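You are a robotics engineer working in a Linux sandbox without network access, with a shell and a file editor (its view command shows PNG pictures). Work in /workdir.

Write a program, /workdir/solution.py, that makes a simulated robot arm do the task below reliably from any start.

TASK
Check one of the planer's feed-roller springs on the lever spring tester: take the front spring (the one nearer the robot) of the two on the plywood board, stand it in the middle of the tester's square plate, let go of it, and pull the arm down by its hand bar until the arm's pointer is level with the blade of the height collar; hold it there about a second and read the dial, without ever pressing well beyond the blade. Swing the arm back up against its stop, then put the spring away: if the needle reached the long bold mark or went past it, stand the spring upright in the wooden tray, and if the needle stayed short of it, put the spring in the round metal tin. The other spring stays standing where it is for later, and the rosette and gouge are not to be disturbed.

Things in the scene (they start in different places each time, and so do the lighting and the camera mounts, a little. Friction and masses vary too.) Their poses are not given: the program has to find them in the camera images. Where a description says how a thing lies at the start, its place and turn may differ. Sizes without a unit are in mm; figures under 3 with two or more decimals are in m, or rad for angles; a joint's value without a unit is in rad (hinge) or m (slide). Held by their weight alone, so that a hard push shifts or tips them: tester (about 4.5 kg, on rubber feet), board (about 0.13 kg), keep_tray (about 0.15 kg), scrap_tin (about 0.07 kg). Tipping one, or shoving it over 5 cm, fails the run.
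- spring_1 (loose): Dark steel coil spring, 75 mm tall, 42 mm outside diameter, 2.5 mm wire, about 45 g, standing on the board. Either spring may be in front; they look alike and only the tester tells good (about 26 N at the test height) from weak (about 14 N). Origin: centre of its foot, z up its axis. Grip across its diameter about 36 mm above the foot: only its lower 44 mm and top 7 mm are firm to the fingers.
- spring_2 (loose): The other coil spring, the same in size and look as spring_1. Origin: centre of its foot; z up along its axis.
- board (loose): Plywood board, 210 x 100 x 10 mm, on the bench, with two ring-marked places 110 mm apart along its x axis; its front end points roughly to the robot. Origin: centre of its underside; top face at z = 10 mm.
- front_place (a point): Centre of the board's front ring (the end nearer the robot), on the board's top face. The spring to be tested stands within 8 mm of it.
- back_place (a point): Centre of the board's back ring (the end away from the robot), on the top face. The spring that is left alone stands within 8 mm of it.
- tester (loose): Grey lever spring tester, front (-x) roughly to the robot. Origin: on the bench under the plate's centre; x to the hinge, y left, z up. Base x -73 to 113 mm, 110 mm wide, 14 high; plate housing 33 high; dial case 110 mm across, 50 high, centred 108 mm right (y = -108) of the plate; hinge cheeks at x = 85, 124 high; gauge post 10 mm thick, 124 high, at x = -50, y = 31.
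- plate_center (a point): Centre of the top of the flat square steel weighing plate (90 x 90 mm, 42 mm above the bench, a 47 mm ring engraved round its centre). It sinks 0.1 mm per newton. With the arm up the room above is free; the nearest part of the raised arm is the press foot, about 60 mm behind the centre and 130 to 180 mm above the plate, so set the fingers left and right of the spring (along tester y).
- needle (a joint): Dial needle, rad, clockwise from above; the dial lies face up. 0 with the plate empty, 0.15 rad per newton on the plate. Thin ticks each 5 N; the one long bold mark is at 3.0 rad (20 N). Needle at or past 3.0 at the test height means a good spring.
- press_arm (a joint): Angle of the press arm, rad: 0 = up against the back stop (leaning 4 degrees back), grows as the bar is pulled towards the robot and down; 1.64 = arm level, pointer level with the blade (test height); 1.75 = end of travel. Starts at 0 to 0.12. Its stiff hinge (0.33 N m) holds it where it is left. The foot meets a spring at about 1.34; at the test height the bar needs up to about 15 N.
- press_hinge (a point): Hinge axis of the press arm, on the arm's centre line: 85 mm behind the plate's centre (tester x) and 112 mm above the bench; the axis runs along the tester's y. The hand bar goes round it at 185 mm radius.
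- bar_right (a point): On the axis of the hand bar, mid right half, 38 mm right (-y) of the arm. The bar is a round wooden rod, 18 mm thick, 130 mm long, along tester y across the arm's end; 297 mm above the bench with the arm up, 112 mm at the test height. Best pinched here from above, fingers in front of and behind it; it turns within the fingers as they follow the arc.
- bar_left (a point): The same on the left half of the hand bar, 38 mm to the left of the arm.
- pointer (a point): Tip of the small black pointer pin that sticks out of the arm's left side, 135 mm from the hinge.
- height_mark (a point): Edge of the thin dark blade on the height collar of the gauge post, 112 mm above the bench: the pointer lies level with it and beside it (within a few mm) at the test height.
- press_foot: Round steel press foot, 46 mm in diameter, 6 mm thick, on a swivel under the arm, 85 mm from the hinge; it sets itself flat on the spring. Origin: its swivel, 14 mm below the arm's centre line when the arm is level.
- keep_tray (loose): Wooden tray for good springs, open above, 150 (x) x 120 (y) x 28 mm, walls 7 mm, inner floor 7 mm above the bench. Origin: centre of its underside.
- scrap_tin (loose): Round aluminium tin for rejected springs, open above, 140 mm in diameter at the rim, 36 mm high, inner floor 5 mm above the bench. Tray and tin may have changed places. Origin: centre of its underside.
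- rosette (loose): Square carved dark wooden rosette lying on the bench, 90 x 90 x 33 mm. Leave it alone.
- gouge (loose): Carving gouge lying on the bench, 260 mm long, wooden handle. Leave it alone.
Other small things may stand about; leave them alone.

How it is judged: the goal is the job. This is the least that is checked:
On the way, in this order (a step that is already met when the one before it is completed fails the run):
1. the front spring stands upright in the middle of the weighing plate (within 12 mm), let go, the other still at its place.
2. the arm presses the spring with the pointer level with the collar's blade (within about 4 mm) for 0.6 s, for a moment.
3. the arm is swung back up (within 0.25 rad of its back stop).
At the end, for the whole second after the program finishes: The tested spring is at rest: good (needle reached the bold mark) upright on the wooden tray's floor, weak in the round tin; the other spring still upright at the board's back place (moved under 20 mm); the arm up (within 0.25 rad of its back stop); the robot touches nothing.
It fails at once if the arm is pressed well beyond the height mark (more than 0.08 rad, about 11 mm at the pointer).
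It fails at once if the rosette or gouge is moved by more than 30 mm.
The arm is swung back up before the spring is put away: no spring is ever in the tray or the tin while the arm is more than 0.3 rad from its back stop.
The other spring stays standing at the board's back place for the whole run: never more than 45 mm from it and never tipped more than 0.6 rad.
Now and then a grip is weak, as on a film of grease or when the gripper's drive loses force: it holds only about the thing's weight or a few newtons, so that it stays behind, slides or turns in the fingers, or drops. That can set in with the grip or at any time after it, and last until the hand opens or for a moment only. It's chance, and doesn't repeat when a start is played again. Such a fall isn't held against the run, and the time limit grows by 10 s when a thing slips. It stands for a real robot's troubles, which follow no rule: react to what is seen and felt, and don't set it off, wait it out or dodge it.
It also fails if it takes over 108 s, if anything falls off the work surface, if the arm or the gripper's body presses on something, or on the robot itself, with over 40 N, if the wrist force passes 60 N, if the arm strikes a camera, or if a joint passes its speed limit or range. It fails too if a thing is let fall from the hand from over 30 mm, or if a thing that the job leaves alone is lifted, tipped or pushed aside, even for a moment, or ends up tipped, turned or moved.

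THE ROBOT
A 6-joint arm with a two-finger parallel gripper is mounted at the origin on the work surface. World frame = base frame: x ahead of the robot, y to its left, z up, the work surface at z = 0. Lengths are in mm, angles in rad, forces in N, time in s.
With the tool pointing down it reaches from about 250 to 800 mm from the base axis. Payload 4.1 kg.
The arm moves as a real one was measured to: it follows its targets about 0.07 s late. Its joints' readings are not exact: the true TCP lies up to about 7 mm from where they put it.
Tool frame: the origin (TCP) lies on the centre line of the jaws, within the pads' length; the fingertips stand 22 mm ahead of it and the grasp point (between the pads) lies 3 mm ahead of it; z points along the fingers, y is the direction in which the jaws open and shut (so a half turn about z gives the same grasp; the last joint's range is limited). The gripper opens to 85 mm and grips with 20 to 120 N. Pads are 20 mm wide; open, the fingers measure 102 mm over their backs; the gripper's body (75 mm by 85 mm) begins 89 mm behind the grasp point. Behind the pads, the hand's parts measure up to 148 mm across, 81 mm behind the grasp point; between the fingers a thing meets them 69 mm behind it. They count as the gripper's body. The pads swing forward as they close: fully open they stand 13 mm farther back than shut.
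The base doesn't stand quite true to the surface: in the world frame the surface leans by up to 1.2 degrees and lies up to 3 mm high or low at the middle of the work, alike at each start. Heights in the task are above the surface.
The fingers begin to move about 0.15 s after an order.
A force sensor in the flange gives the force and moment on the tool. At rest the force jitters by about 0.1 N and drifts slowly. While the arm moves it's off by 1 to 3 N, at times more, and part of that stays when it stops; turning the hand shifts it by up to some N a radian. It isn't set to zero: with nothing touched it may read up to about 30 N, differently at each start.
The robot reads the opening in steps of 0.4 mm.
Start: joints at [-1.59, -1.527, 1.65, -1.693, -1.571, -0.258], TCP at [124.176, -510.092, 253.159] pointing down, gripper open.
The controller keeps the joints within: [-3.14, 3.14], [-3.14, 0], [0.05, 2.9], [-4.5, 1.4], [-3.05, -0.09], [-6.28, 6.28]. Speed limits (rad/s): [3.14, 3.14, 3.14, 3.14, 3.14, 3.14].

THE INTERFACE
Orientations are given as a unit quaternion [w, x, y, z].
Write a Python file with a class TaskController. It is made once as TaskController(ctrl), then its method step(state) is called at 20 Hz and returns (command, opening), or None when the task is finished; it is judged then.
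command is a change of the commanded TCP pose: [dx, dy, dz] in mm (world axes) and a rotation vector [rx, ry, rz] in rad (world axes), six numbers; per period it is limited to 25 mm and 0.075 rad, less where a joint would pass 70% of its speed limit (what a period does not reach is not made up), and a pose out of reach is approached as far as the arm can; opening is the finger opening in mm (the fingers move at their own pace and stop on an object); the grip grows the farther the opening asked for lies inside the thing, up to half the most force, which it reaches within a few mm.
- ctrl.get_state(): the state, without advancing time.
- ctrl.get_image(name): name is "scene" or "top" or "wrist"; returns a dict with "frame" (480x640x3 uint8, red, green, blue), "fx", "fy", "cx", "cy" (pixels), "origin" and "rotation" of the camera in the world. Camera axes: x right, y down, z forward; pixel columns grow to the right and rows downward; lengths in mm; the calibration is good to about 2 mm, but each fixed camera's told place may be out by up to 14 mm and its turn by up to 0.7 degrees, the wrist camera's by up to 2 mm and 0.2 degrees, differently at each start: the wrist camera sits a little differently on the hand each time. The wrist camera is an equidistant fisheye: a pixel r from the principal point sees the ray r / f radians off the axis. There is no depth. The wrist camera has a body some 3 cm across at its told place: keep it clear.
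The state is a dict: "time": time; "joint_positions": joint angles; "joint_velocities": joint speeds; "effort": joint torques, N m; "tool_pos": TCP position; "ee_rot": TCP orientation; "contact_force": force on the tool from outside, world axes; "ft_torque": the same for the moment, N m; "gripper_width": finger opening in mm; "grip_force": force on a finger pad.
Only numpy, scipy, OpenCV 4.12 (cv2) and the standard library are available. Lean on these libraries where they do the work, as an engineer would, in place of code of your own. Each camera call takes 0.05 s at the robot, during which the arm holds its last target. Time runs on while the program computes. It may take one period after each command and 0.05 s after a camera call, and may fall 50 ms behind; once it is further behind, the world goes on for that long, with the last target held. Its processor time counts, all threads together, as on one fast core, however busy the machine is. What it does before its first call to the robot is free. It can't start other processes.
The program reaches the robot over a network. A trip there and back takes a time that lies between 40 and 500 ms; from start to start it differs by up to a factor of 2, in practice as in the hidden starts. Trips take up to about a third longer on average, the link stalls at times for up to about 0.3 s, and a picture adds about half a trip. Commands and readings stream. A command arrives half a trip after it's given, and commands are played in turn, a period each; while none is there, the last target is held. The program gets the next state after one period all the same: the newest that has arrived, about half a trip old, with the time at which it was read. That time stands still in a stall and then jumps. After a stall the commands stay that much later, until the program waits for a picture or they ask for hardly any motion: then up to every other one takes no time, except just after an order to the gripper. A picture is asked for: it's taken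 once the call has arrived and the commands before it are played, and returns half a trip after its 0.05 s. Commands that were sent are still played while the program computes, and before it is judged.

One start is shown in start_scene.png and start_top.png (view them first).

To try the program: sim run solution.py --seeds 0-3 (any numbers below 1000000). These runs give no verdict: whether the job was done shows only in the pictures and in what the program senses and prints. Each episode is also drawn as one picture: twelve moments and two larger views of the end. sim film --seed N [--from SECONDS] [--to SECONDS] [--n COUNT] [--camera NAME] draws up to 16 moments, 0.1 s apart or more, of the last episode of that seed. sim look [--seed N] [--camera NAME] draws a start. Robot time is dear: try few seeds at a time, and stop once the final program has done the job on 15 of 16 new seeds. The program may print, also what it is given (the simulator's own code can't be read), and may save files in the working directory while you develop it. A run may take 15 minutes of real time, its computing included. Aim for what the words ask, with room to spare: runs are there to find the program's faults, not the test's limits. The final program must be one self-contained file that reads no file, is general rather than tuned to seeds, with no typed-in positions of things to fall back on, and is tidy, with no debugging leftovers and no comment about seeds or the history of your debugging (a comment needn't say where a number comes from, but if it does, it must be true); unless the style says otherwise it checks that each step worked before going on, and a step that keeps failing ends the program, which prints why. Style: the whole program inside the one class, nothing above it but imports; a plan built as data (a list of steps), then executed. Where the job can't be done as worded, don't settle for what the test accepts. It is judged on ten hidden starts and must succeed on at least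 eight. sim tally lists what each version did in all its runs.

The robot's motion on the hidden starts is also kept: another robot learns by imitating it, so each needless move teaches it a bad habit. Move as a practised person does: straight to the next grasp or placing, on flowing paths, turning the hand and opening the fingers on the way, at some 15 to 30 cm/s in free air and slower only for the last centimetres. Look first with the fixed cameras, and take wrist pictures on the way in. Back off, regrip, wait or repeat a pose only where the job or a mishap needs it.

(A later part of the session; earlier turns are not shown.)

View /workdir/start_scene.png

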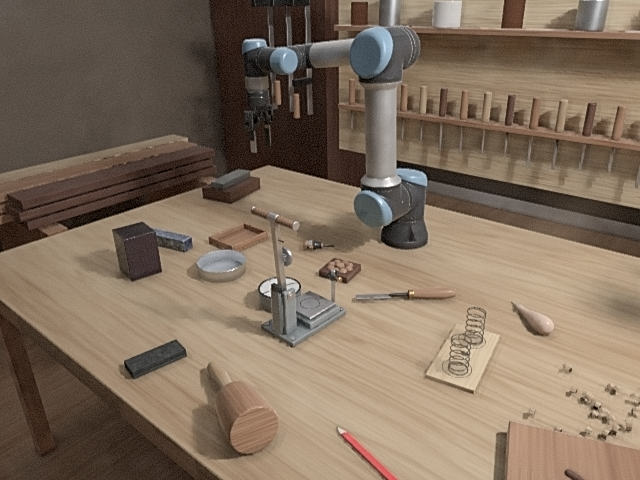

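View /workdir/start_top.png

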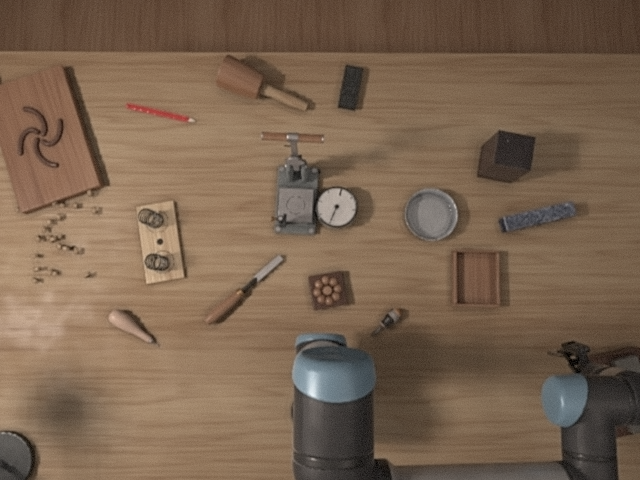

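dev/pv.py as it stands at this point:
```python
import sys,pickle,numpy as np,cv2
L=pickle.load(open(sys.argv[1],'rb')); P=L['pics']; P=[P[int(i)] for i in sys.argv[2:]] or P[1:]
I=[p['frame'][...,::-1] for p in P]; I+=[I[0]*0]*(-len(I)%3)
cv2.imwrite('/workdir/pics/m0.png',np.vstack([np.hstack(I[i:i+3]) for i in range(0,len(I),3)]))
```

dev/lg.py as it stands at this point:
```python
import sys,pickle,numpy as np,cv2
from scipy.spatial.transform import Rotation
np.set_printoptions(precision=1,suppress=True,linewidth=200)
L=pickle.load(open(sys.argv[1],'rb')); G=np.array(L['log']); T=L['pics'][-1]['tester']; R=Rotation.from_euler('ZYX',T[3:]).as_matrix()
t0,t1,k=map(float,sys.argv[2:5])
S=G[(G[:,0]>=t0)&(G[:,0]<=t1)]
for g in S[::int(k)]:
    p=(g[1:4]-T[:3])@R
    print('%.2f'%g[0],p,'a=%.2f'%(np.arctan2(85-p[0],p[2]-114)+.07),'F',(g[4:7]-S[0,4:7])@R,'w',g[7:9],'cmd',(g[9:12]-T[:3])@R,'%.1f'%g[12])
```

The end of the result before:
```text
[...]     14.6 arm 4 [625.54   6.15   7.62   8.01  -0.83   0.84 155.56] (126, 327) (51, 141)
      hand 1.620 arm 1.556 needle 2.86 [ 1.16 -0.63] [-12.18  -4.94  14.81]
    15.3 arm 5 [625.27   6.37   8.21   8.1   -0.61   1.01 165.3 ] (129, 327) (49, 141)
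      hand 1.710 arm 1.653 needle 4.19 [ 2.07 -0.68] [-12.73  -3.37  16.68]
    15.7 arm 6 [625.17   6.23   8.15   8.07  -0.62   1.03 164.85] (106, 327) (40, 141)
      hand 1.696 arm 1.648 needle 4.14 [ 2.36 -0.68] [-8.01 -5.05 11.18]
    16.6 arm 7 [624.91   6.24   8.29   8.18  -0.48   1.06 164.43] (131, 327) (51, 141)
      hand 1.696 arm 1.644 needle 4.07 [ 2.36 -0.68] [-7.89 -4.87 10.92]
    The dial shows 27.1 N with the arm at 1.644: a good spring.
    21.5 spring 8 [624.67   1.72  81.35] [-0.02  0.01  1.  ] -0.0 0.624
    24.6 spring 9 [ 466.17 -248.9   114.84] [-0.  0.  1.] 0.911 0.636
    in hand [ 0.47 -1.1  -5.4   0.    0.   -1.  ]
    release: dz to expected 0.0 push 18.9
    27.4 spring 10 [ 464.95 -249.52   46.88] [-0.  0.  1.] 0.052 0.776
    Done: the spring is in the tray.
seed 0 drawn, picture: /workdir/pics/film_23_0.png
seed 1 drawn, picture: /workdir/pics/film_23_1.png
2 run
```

View /workdir/pics/film_23_0.png

```bash
cd /workdir; python3 dev/pv.py data/r_b_76799.pkl 1 2 3 4 7 8 9 10;  python3 dev/lg.py data/r_b_76799.pkl 11.9 29 3
```

View /workdir/pics/m0.png

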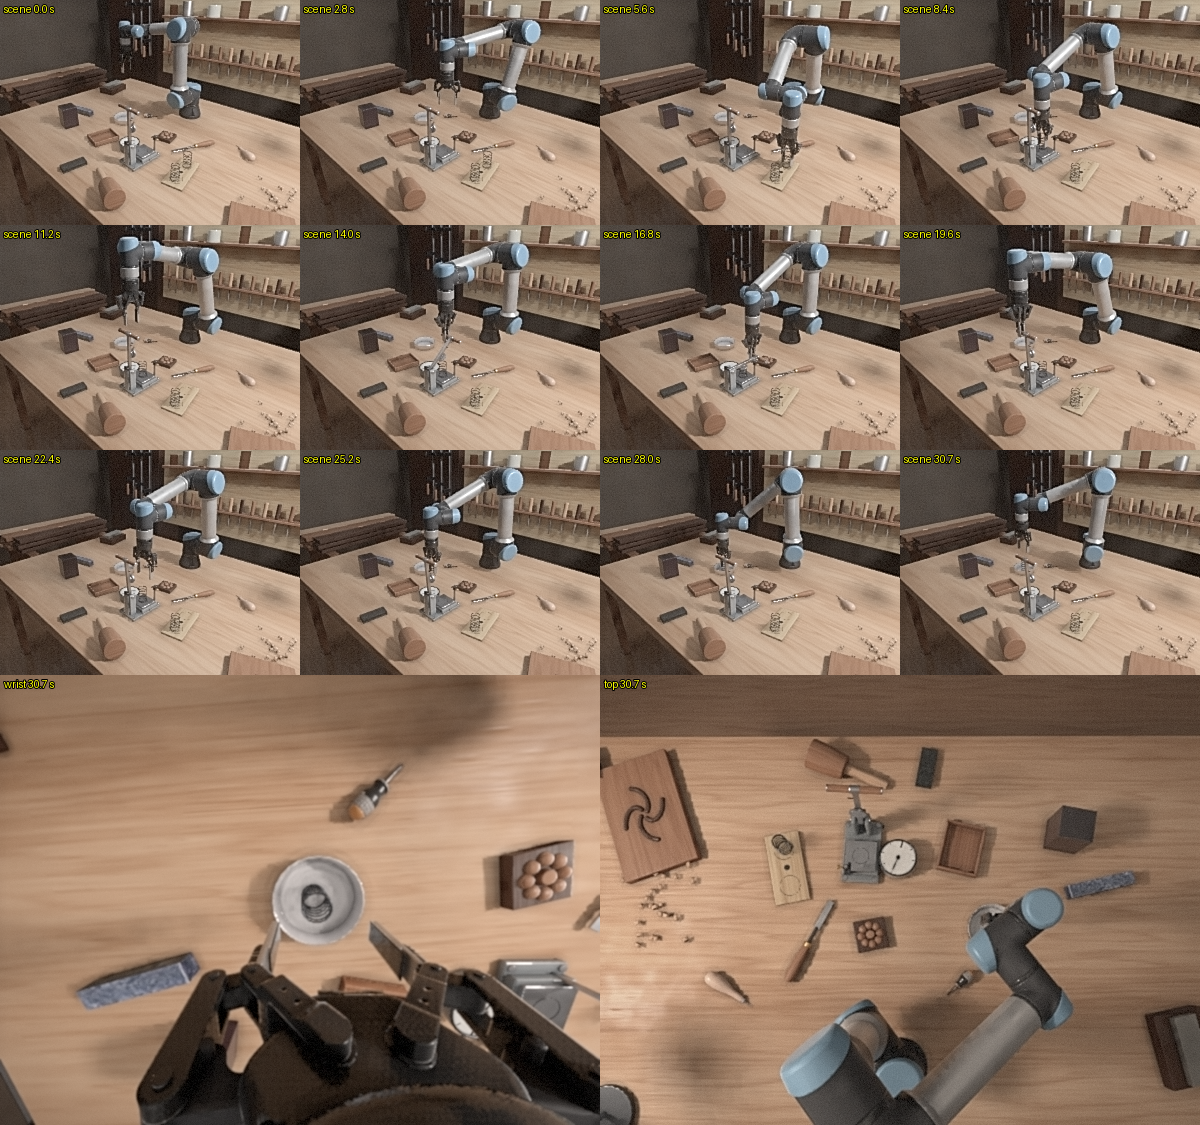

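```text
11.93 [ 85.7 -34.9 341.3] a=0.07 F [0. 0. 0.] w [54.1  0. ] cmd [ 83.7 -33.3 318.7] 54.0
12.08 [ 84.8 -33.9 333.9] a=0.07 F [0.  0.3 0.7] w [54.1  0. ] cmd [ 83.4 -33.7 302.2] 13.0
12.23 [ 83.7 -33.4 314. ] a=0.08 F [-0.5  0.5 -0.3] w [54.1  0. ] cmd [ 83.4 -33.8 297.4] 13.0
12.39 [ 83.3 -33.7 300.2] a=0.08 F [-0.9  0.4 -1.2] w [54.1  0. ] cmd [ 83.4 -33.8 297.4] 13.0
12.54 [ 83.3 -33.8 297.4] a=0.08 F [-0.   0.1 -0.5] w [33.1  0. ] cmd [ 83.4 -33.8 297.4] 13.0
12.69 [ 83.3 -33.8 297.8] a=0.08 F [-1.9 -0.   2.7] w [14.5 56.8] cmd [ 81.8 -33.8 297.4] 13.0
12.83 [ 83.3 -33.8 297.8] a=0.08 F [-1.4  0.1  3. ] w [14.1 58.3] cmd [ 68.  -33.9 296.5] 13.0
12.99 [ 80.  -33.9 297.7] a=0.10 F [ 4.3 -0.4  3.7] w [14.1 58.4] cmd [ 44.8 -34.  292.7] 13.0
13.14 [ 63.6 -34.1 296.7] a=0.19 F [ 7.  -1.4  6.2] w [14.1 58.1] cmd [ 21.8 -34.2 285.8] 13.0
13.29 [ 40.4 -34.3 292.8] a=0.31 F [ 3.1 -2.  14.8] w [14.1 58.8] cmd [ -0.1 -34.4 276.1] 13.0
13.44 [ 17.6 -34.7 285.2] a=0.45 F [ 1.4 -1.9 13.1] w [14.1 58.9] cmd [-20.6 -34.6 263.6] 13.0
13.59 [ -4.1 -35.  274.6] a=0.58 F [ 3.7 -4.3  8.6] w [14.1 59.8] cmd [-39.3 -34.8 248.5] 13.0
13.73 [-23.2 -35.3 262.2] a=0.70 F [ 2.5 -4.9  7.6] w [14.1 60.1] cmd [-55.8 -35.1 231.1] 13.0
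13.88 [-41.6 -35.6 246.6] a=0.83 F [-0.5 -7.1  8.4] w [14.1 60.9] cmd [-70.  -35.5 211.7] 13.0
14.04 [-58.4 -36.  227.6] a=0.97 F [ 1.5 -6.5  6.9] w [14.1 62.4] cmd [-81.5 -35.8 190.6] 13.0
14.18 [-71.4 -36.4 208.9] a=1.10 F [-0.5 -7.4  7.7] w [14.1 63.4] cmd [-90.2 -36.2 168.3] 13.0
14.34 [-83.1 -36.8 186.2] a=1.24 F [-3.  -8.5  8. ] w [14.1 65.4] cmd [-94.9 -36.6 150.5] 13.0
14.49 [-91.3 -37.2 164. ] a=1.36 F [-5.7 -8.5  8. ] w [14.1 67.3] cmd [-97.  -36.9 139.2] 13.0
14.63 [-95.2 -37.5 148.9] a=1.45 F [-8.  -9.3  8.6] w [14.1 68.5] cmd [-98.4 -37.2 128. ] 13.0
14.79 [-97.5 -37.7 137. ] a=1.52 F [-10.8  -8.2  10.4] w [14.1 69.8] cmd [-99.2 -37.4 118.4] 13.0
15.27 [-99.6 -38.1 117.4] a=1.62 F [-12.7  -6.8  11.4] w [14.1 71.4] cmd [-99.6 -37.6 113.3] 13.0
15.41 [-99.6 -38.1 117.2] a=1.62 F [-13.8  -6.9  12.9] w [14.1 71.5] cmd [-99.7 -37.8 104.3] 13.0
15.57 [-99.9 -38.2 111.1] a=1.66 F [-13.   -6.3  12.4] w [14.1 71.9] cmd [-99.8 -37.9  99.8] 13.0
16.04 [-100.   -38.4  100.2] a=1.72 F [-11.9  -5.1  10.8] w [14.1 73.1] cmd [-100.2  -38.   102.3] 13.0
16.51 [-100.3  -38.4  102.6] a=1.70 F [-7.  -4.2  5.9] w [14.1 72.6] cmd [-100.2  -38.   102.3] 13.0
16.66 [-100.3  -38.4  102.6] a=1.70 F [-6.8 -4.4  6.1] w [14.1 72.6] cmd [-100.2  -38.   102.3] 13.0
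16.80 [-100.3  -38.4  102.6] a=1.70 F [-6.7 -4.3  6.4] w [14.1 72.6] cmd [-100.2  -38.   102.3] 13.0
16.96 [-100.3  -38.4  102.6] a=1.70 F [-7.  -4.2  6. ] w [14.1 72.6] cmd [-100.3  -38.   103.9] 13.0
17.43 [-100.3  -38.4  102.6] a=1.70 F [-6.9 -4.4  6. ] w [14.1 72.6] cmd [-100.5  -37.9  117.9] 13.0
17.57 [-100.5  -38.3  106.9] a=1.68 F [-2.2 -3.2  0.4] w [14.1 72.2] cmd [-98.3 -37.6 141.6] 13.0
17.73 [-100.1  -38.1  124.5] a=1.58 F [ 6.9 -2.3 -9. ] w [14.1 71. ] cmd [-92.9 -37.4 165.2] 13.0
17.88 [-96.5 -37.8 148.2] a=1.45 F [ 14.   -0.9 -15. ] w [14.1 68.7] cmd [-84.2 -37.1 187.8] 13.0
18.02 [-90.3 -37.6 171.3] a=1.32 F [ 11.   -1.6 -15.4] w [14.1 66.4] cmd [-72.6 -36.9 209. ] 13.0
18.18 [-80.9 -37.2 193.2] a=1.20 F [  8.8  -0.5 -17. ] w [14.1 64.4] cmd [-58.3 -36.6 228.4] 13.0
18.32 [-69.5 -36.7 212.6] a=1.07 F [  8.7   2.  -16.9] w [14.1 62.6] cmd [-41.7 -36.4 245.8] 13.0
18.48 [-54.4 -36.3 232.5] a=0.94 F [-3.8  2.6 -9.8] w [14.1 61.7] cmd [-23.3 -36.2 261.1] 13.0
18.62 [-37.7 -35.9 249.7] a=0.81 F [-15.4   4.5   1. ] w [14.1 61.1] cmd [ -3.2 -35.9 274.1] 13.0
18.77 [-18.9 -35.6 265. ] a=0.67 F [-17.6   3.3  11.1] w [14.1 60.3] cmd [ 18.3 -35.7 284.7] 13.0
18.93 [  1.8 -35.3 278.1] a=0.54 F [-17.7   4.   17. ] w [14.1 59.4] cmd [ 41.1 -35.5 292.6] 13.0
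19.07 [ 23.9 -34.9 288.5] a=0.41 F [-17.5   4.3  19.8] w [14.1 58.3] cmd [ 64.7 -35.4 297.7] 13.0
19.23 [ 47.2 -34.6 296. ] a=0.27 F [-14.9   6.6  23.1] w [14.1 57. ] cmd [ 86.2 -35.2 299.6] 13.0
19.38 [ 70.9 -34.3 299.9] a=0.15 F [-10.1   6.7  14.1] w [14.1 56.1] cmd [ 96.2 -35.  299.8] 13.0
19.52 [ 89.2 -34.1 300.6] a=0.05 F [-5.5  7.2 11.5] w [14.1 55.6] cmd [100.3 -34.9 299.8] 13.0
19.68 [ 97.1 -34.  300.7] a=0.01 F [-7.4  7.2 10.6] w [14.1 55.3] cmd [100.3 -34.9 299.8] 13.0
19.82 [ 99.3 -34.3 300.6] a=-0.01 F [-13.2   3.5  12.1] w [14.1 55.3] cmd [100.3 -34.9 299.8] 54.0
19.97 [ 99.3 -34.3 300.6] a=-0.01 F [-12.6   3.5  11.7] w [14.1 55.2] cmd [100.3 -34.9 299.8] 54.0
20.12 [100.  -34.6 300.3] a=-0.01 F [-0.4 -0.2 -0.3] w [26.3  0. ] cmd [100.3 -34.9 301.2] 85.0
20.27 [100.3 -34.9 299.8] a=-0.01 F [-0.6  0.5 -0.4] w [48.8  0. ] cmd [100.3 -34.9 315.2] 85.0
20.43 [100.2 -35.  303.3] a=-0.01 F [-0.2  0.1 -2. ] w [54.1  0. ] cmd [ 95.9 -34.4 335.7] 85.0
20.57 [100.2 -34.9 320.3] a=-0.00 F [ 0.2  0.  -0.7] w [75.1  0. ] cmd [ 69.1 -31.2 347. ] 85.0
20.72 [ 92.  -34.  337.9] a=0.04 F [ 1.4 -0.9 -1.5] w [85.  0.] cmd [ 39.1 -27.6 349.8] 85.0
20.88 [ 61.6 -30.3 348. ] a=0.17 F [ 1.3 -1.1 -0.3] w [85.  0.] cmd [ 14.9 -24.6 349.3] 85.0
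21.02 [ 33.2 -26.8 350.1] a=0.29 F [ 0.3 -0.8 -0.4] w [85.  0.] cmd [ -6.5 -21.6 343.4] 85.0
21.18 [  9.7 -23.9 348.5] a=0.38 F [ 2.2 -2.6  0.2] w [85.  0.] cmd [-23.5 -18.5 329.6] 85.0
21.32 [-10.8 -20.8 340.9] a=0.47 F [ 2.6 -3.3  0.1] w [85.  0.] cmd [-33.  -15.7 308.3] 85.0
21.48 [-26.1 -17.8 325.2] a=0.55 F [ 1.9 -4.   0.9] w [85.  0.] cmd [-35.  -13.3 280. ] 85.0
21.62 [-33.8 -15.1 302.3] a=0.63 F [ 2.7 -4.1  0.2] w [85.  0.] cmd [-30.3 -10.9 240.6] 85.0
21.77 [-33.9 -12.7 271.4] a=0.72 F [ 2.  -3.9  0.5] w [85.  0.] cmd [-25.5  -8.8 204.8] 85.0
21.93 [-29.  -10.3 231.2] a=0.84 F [ 2.6 -4.6  1.4] w [85.  0.] cmd [-22.9  -7.6 185.2] 85.0
22.07 [-25.1  -8.5 200.3] a=0.98 F [ 2.9 -6.1  0.1] w [85.  0.] cmd [-22.4  -7.3 181. ] 85.0
22.56 [-22.4  -7.3 181. ] a=1.08 F [ 2.1 -6.1 -0.1] w [85.  0.] cmd [-15.2  -5.6 176. ] 64.0
22.72 [-21.   -7.  180.2] a=1.08 F [ 1.5 -6.2  0.3] w [85.  0.] cmd [ -1.9  -2.5 159.3] 64.0
22.86 [-11.5  -4.7 173.5] a=1.09 F [ 2.6 -5.2 -0.1] w [71.6  0. ] cmd [  1.9  -2.2 124.5] 64.0
23.02 [  0.2  -2.2 150.2] a=1.24 F [ 1.  -4.8  1. ] w [64.  0.] cmd [ 1.4 -2.9 96.1] 64.0
23.17 [  1.7  -2.4 114.8] a=1.63 F [ 0.7 -5.2 -1. ] w [64.  0.] cmd [ 1.2 -3.2 82.1] 32.0
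23.32 [ 1.1 -3.  91. ] a=1.91 F [ 2.1 -5.8 -1. ] w [64.  0.] cmd [ 1.2 -3.3 78.5] 32.0
23.47 [ 1.  -3.3 80.1] a=2.02 F [ 1.9 -6.5 -0.7] w [63.6  0. ] cmd [ 1.2 -3.3 78.5] 32.0
23.62 [ 1.1 -3.3 78.4] a=2.04 F [ 1.9 -8.1  0.4] w [41.9  1. ] cmd [ 1.2 -3.3 78.5] 32.0
23.77 [ 1.2 -3.3 78.7] a=2.04 F [ 1.6 -6.3  1.9] w [40.  60.8] cmd [ 1.2 -3.3 87.4] 32.0
23.92 [ 1.  -3.3 79.7] a=2.03 F [ 2.  -6.5 -1.8] w [40.  60.6] cmd [  1.2  -3.3 110.7] 32.0
24.06 [ 0.9 -3.3 90.9] a=1.91 F [ 1.4 -5.7 -3.5] w [40.  60.6] cmd [ -3.1 -12.2 130.2] 32.0
24.06 [ 0.9 -3.3 90.9] a=1.91 F [ 1.4 -5.7 -3.5] w [40.  60.6] cmd [-17.6 -42.5 139.1] 32.0
24.37 [  1.   -3.7 118.6] a=1.59 F [ 2.  -5.9 -1.1] w [40.  60.6] cmd [-36.2 -81.5 139.8] 32.0
24.51 [ -1.9  -9.1 126.4] a=1.50 F [ 2.3 -5.2 -0.4] w [40.  60.6] cmd [ -54.8 -120.7  136.4] 32.0
24.67 [-14.9 -37.2 138.2] a=1.40 F [ 1.2 -4.1 -0.2] w [40.  60.6] cmd [ -73.5 -159.7  131.9] 32.0
24.81 [-32.1 -73.4 140. ] a=1.42 F [ 0.4 -5.3 -0.8] w [40.  60.6] cmd [ -92.1 -198.8  127.4] 32.0
24.97 [ -51.9 -114.8  137.1] a=1.47 F [ 0.9 -5.3 -0.7] w [40.  60.6] cmd [-110.7 -237.8  122.8] 32.0
25.12 [ -70.6 -153.9  132.6] a=1.52 F [ 1.7 -6.3 -1.7] w [40.  60.6] cmd [-129.4 -276.9  118.3] 32.0
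25.27 [ -89.2 -192.9  128.1] a=1.56 F [ 2.5 -7.6 -0.8] w [40.  60.6] cmd [-148.  -315.9  113.8] 32.0
25.42 [-107.8 -232.   123.5] a=1.59 F [ 1.6 -4.4 -1.2] w [40.  60.6] cmd [-166.  -353.7  109.4] 32.0
25.57 [-126.4 -271.   119. ] a=1.62 F [ 3.2 -6.3 -2.2] w [40.  60.6] cmd [-178.6 -380.1  106.4] 32.0
25.72 [-145.1 -310.   114.5] a=1.64 F [ 0.3 -5.  -1. ] w [40.  60.6] cmd [-184.  -391.4  105.1] 32.0
26.43 [-184.5 -392.3  104.9] a=1.67 F [ 1.9 -6.1 -1.5] w [40.  60.6] cmd [-184.7 -392.8  100.8] 32.0
26.57 [-184.4 -392.4  104.7] a=1.68 F [ 2.  -6.2 -0.6] w [40.  60.6] cmd [-185.5 -394.3   81.4] 32.0
26.73 [-184.7 -393.4   96.3] a=1.71 F [ 1.7 -6.6  0.6] w [40.  60.6] cmd [-185.9 -395.    59. ] 32.0
26.88 [-185.6 -394.7   73.9] a=1.79 F [ 1.  -6.  -0.9] w [40.  60.6] cmd [-186.1 -395.3   49.2] 32.0
26.92 [-185.8 -394.8   67.3] a=1.81 F [ 1.8 -5.3 -2. ] w [40.  60.6] cmd [-186.1 -395.3   46.2] 32.0
27.18 [-186.2 -395.1   51.5] a=1.87 F [ 2.2 -6.  -0.7] w [40.  60.6] cmd [-186.2 -395.4   44.7] 32.0
27.32 [-186.  -395.3   49. ] a=1.88 F [ 2.7 -5.3 -1. ] w [40.  60.6] cmd [-186.2 -395.4   43.2] 32.0
27.48 [-185.6 -395.8   46.9] a=1.88 F [-1.2 -1.8 25.3] w [40.  62.8] cmd [-186.1 -395.3   47. ] 58.0
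27.62 [-185.  -396.5   46.5] a=1.89 F [-3.   0.5 45.9] w [40.  64.6] cmd [-186.1 -395.3   47. ] 58.0
27.77 [-184.6 -396.9   45.5] a=1.89 F [ 0.5 -3.  43.7] w [40.  64.9] cmd [-186.1 -395.3   47. ] 58.0
27.93 [-186.  -395.4   47.1] a=1.88 F [ 1.8 -6.1 -0.7] w [40.  60.9] cmd [-186.1 -395.3   47. ] 58.0
28.07 [-186.1 -395.3   47. ] a=1.88 F [ 1.8 -5.9  0.3] w [56.8  0. ] cmd [-186.  -395.2   51.2] 58.0
28.23 [-186.1 -395.3   47. ] a=1.88 F [ 1.9 -5.9 -0.4] w [57.9  0. ] cmd [-185.7 -394.7   70.9] 58.0
28.38 [-186.1 -395.3   47. ] a=1.88 F [ 2.2 -6.  -0.3] w [57.9  0. ] cmd [-185.1 -393.9  106.8] 85.0
28.42 [-186.2 -395.2   47.4] a=1.88 F [ 1.1 -5.8 -0.3] w [57.9  0. ] cmd [-184.6 -393.1  141.1] 85.0
28.68 [-185.8 -394.5   73.2] a=1.79 F [ 2.  -6.6 -0.6] w [57.9  0. ] cmd [-184.3 -392.7  158.8] 85.0
28.82 [-185.4 -394.    98.2] a=1.70 F [ 0.9 -7.5 -4.4] w [57.9  0. ] cmd [-184.2 -392.6  162. ] 85.0
```

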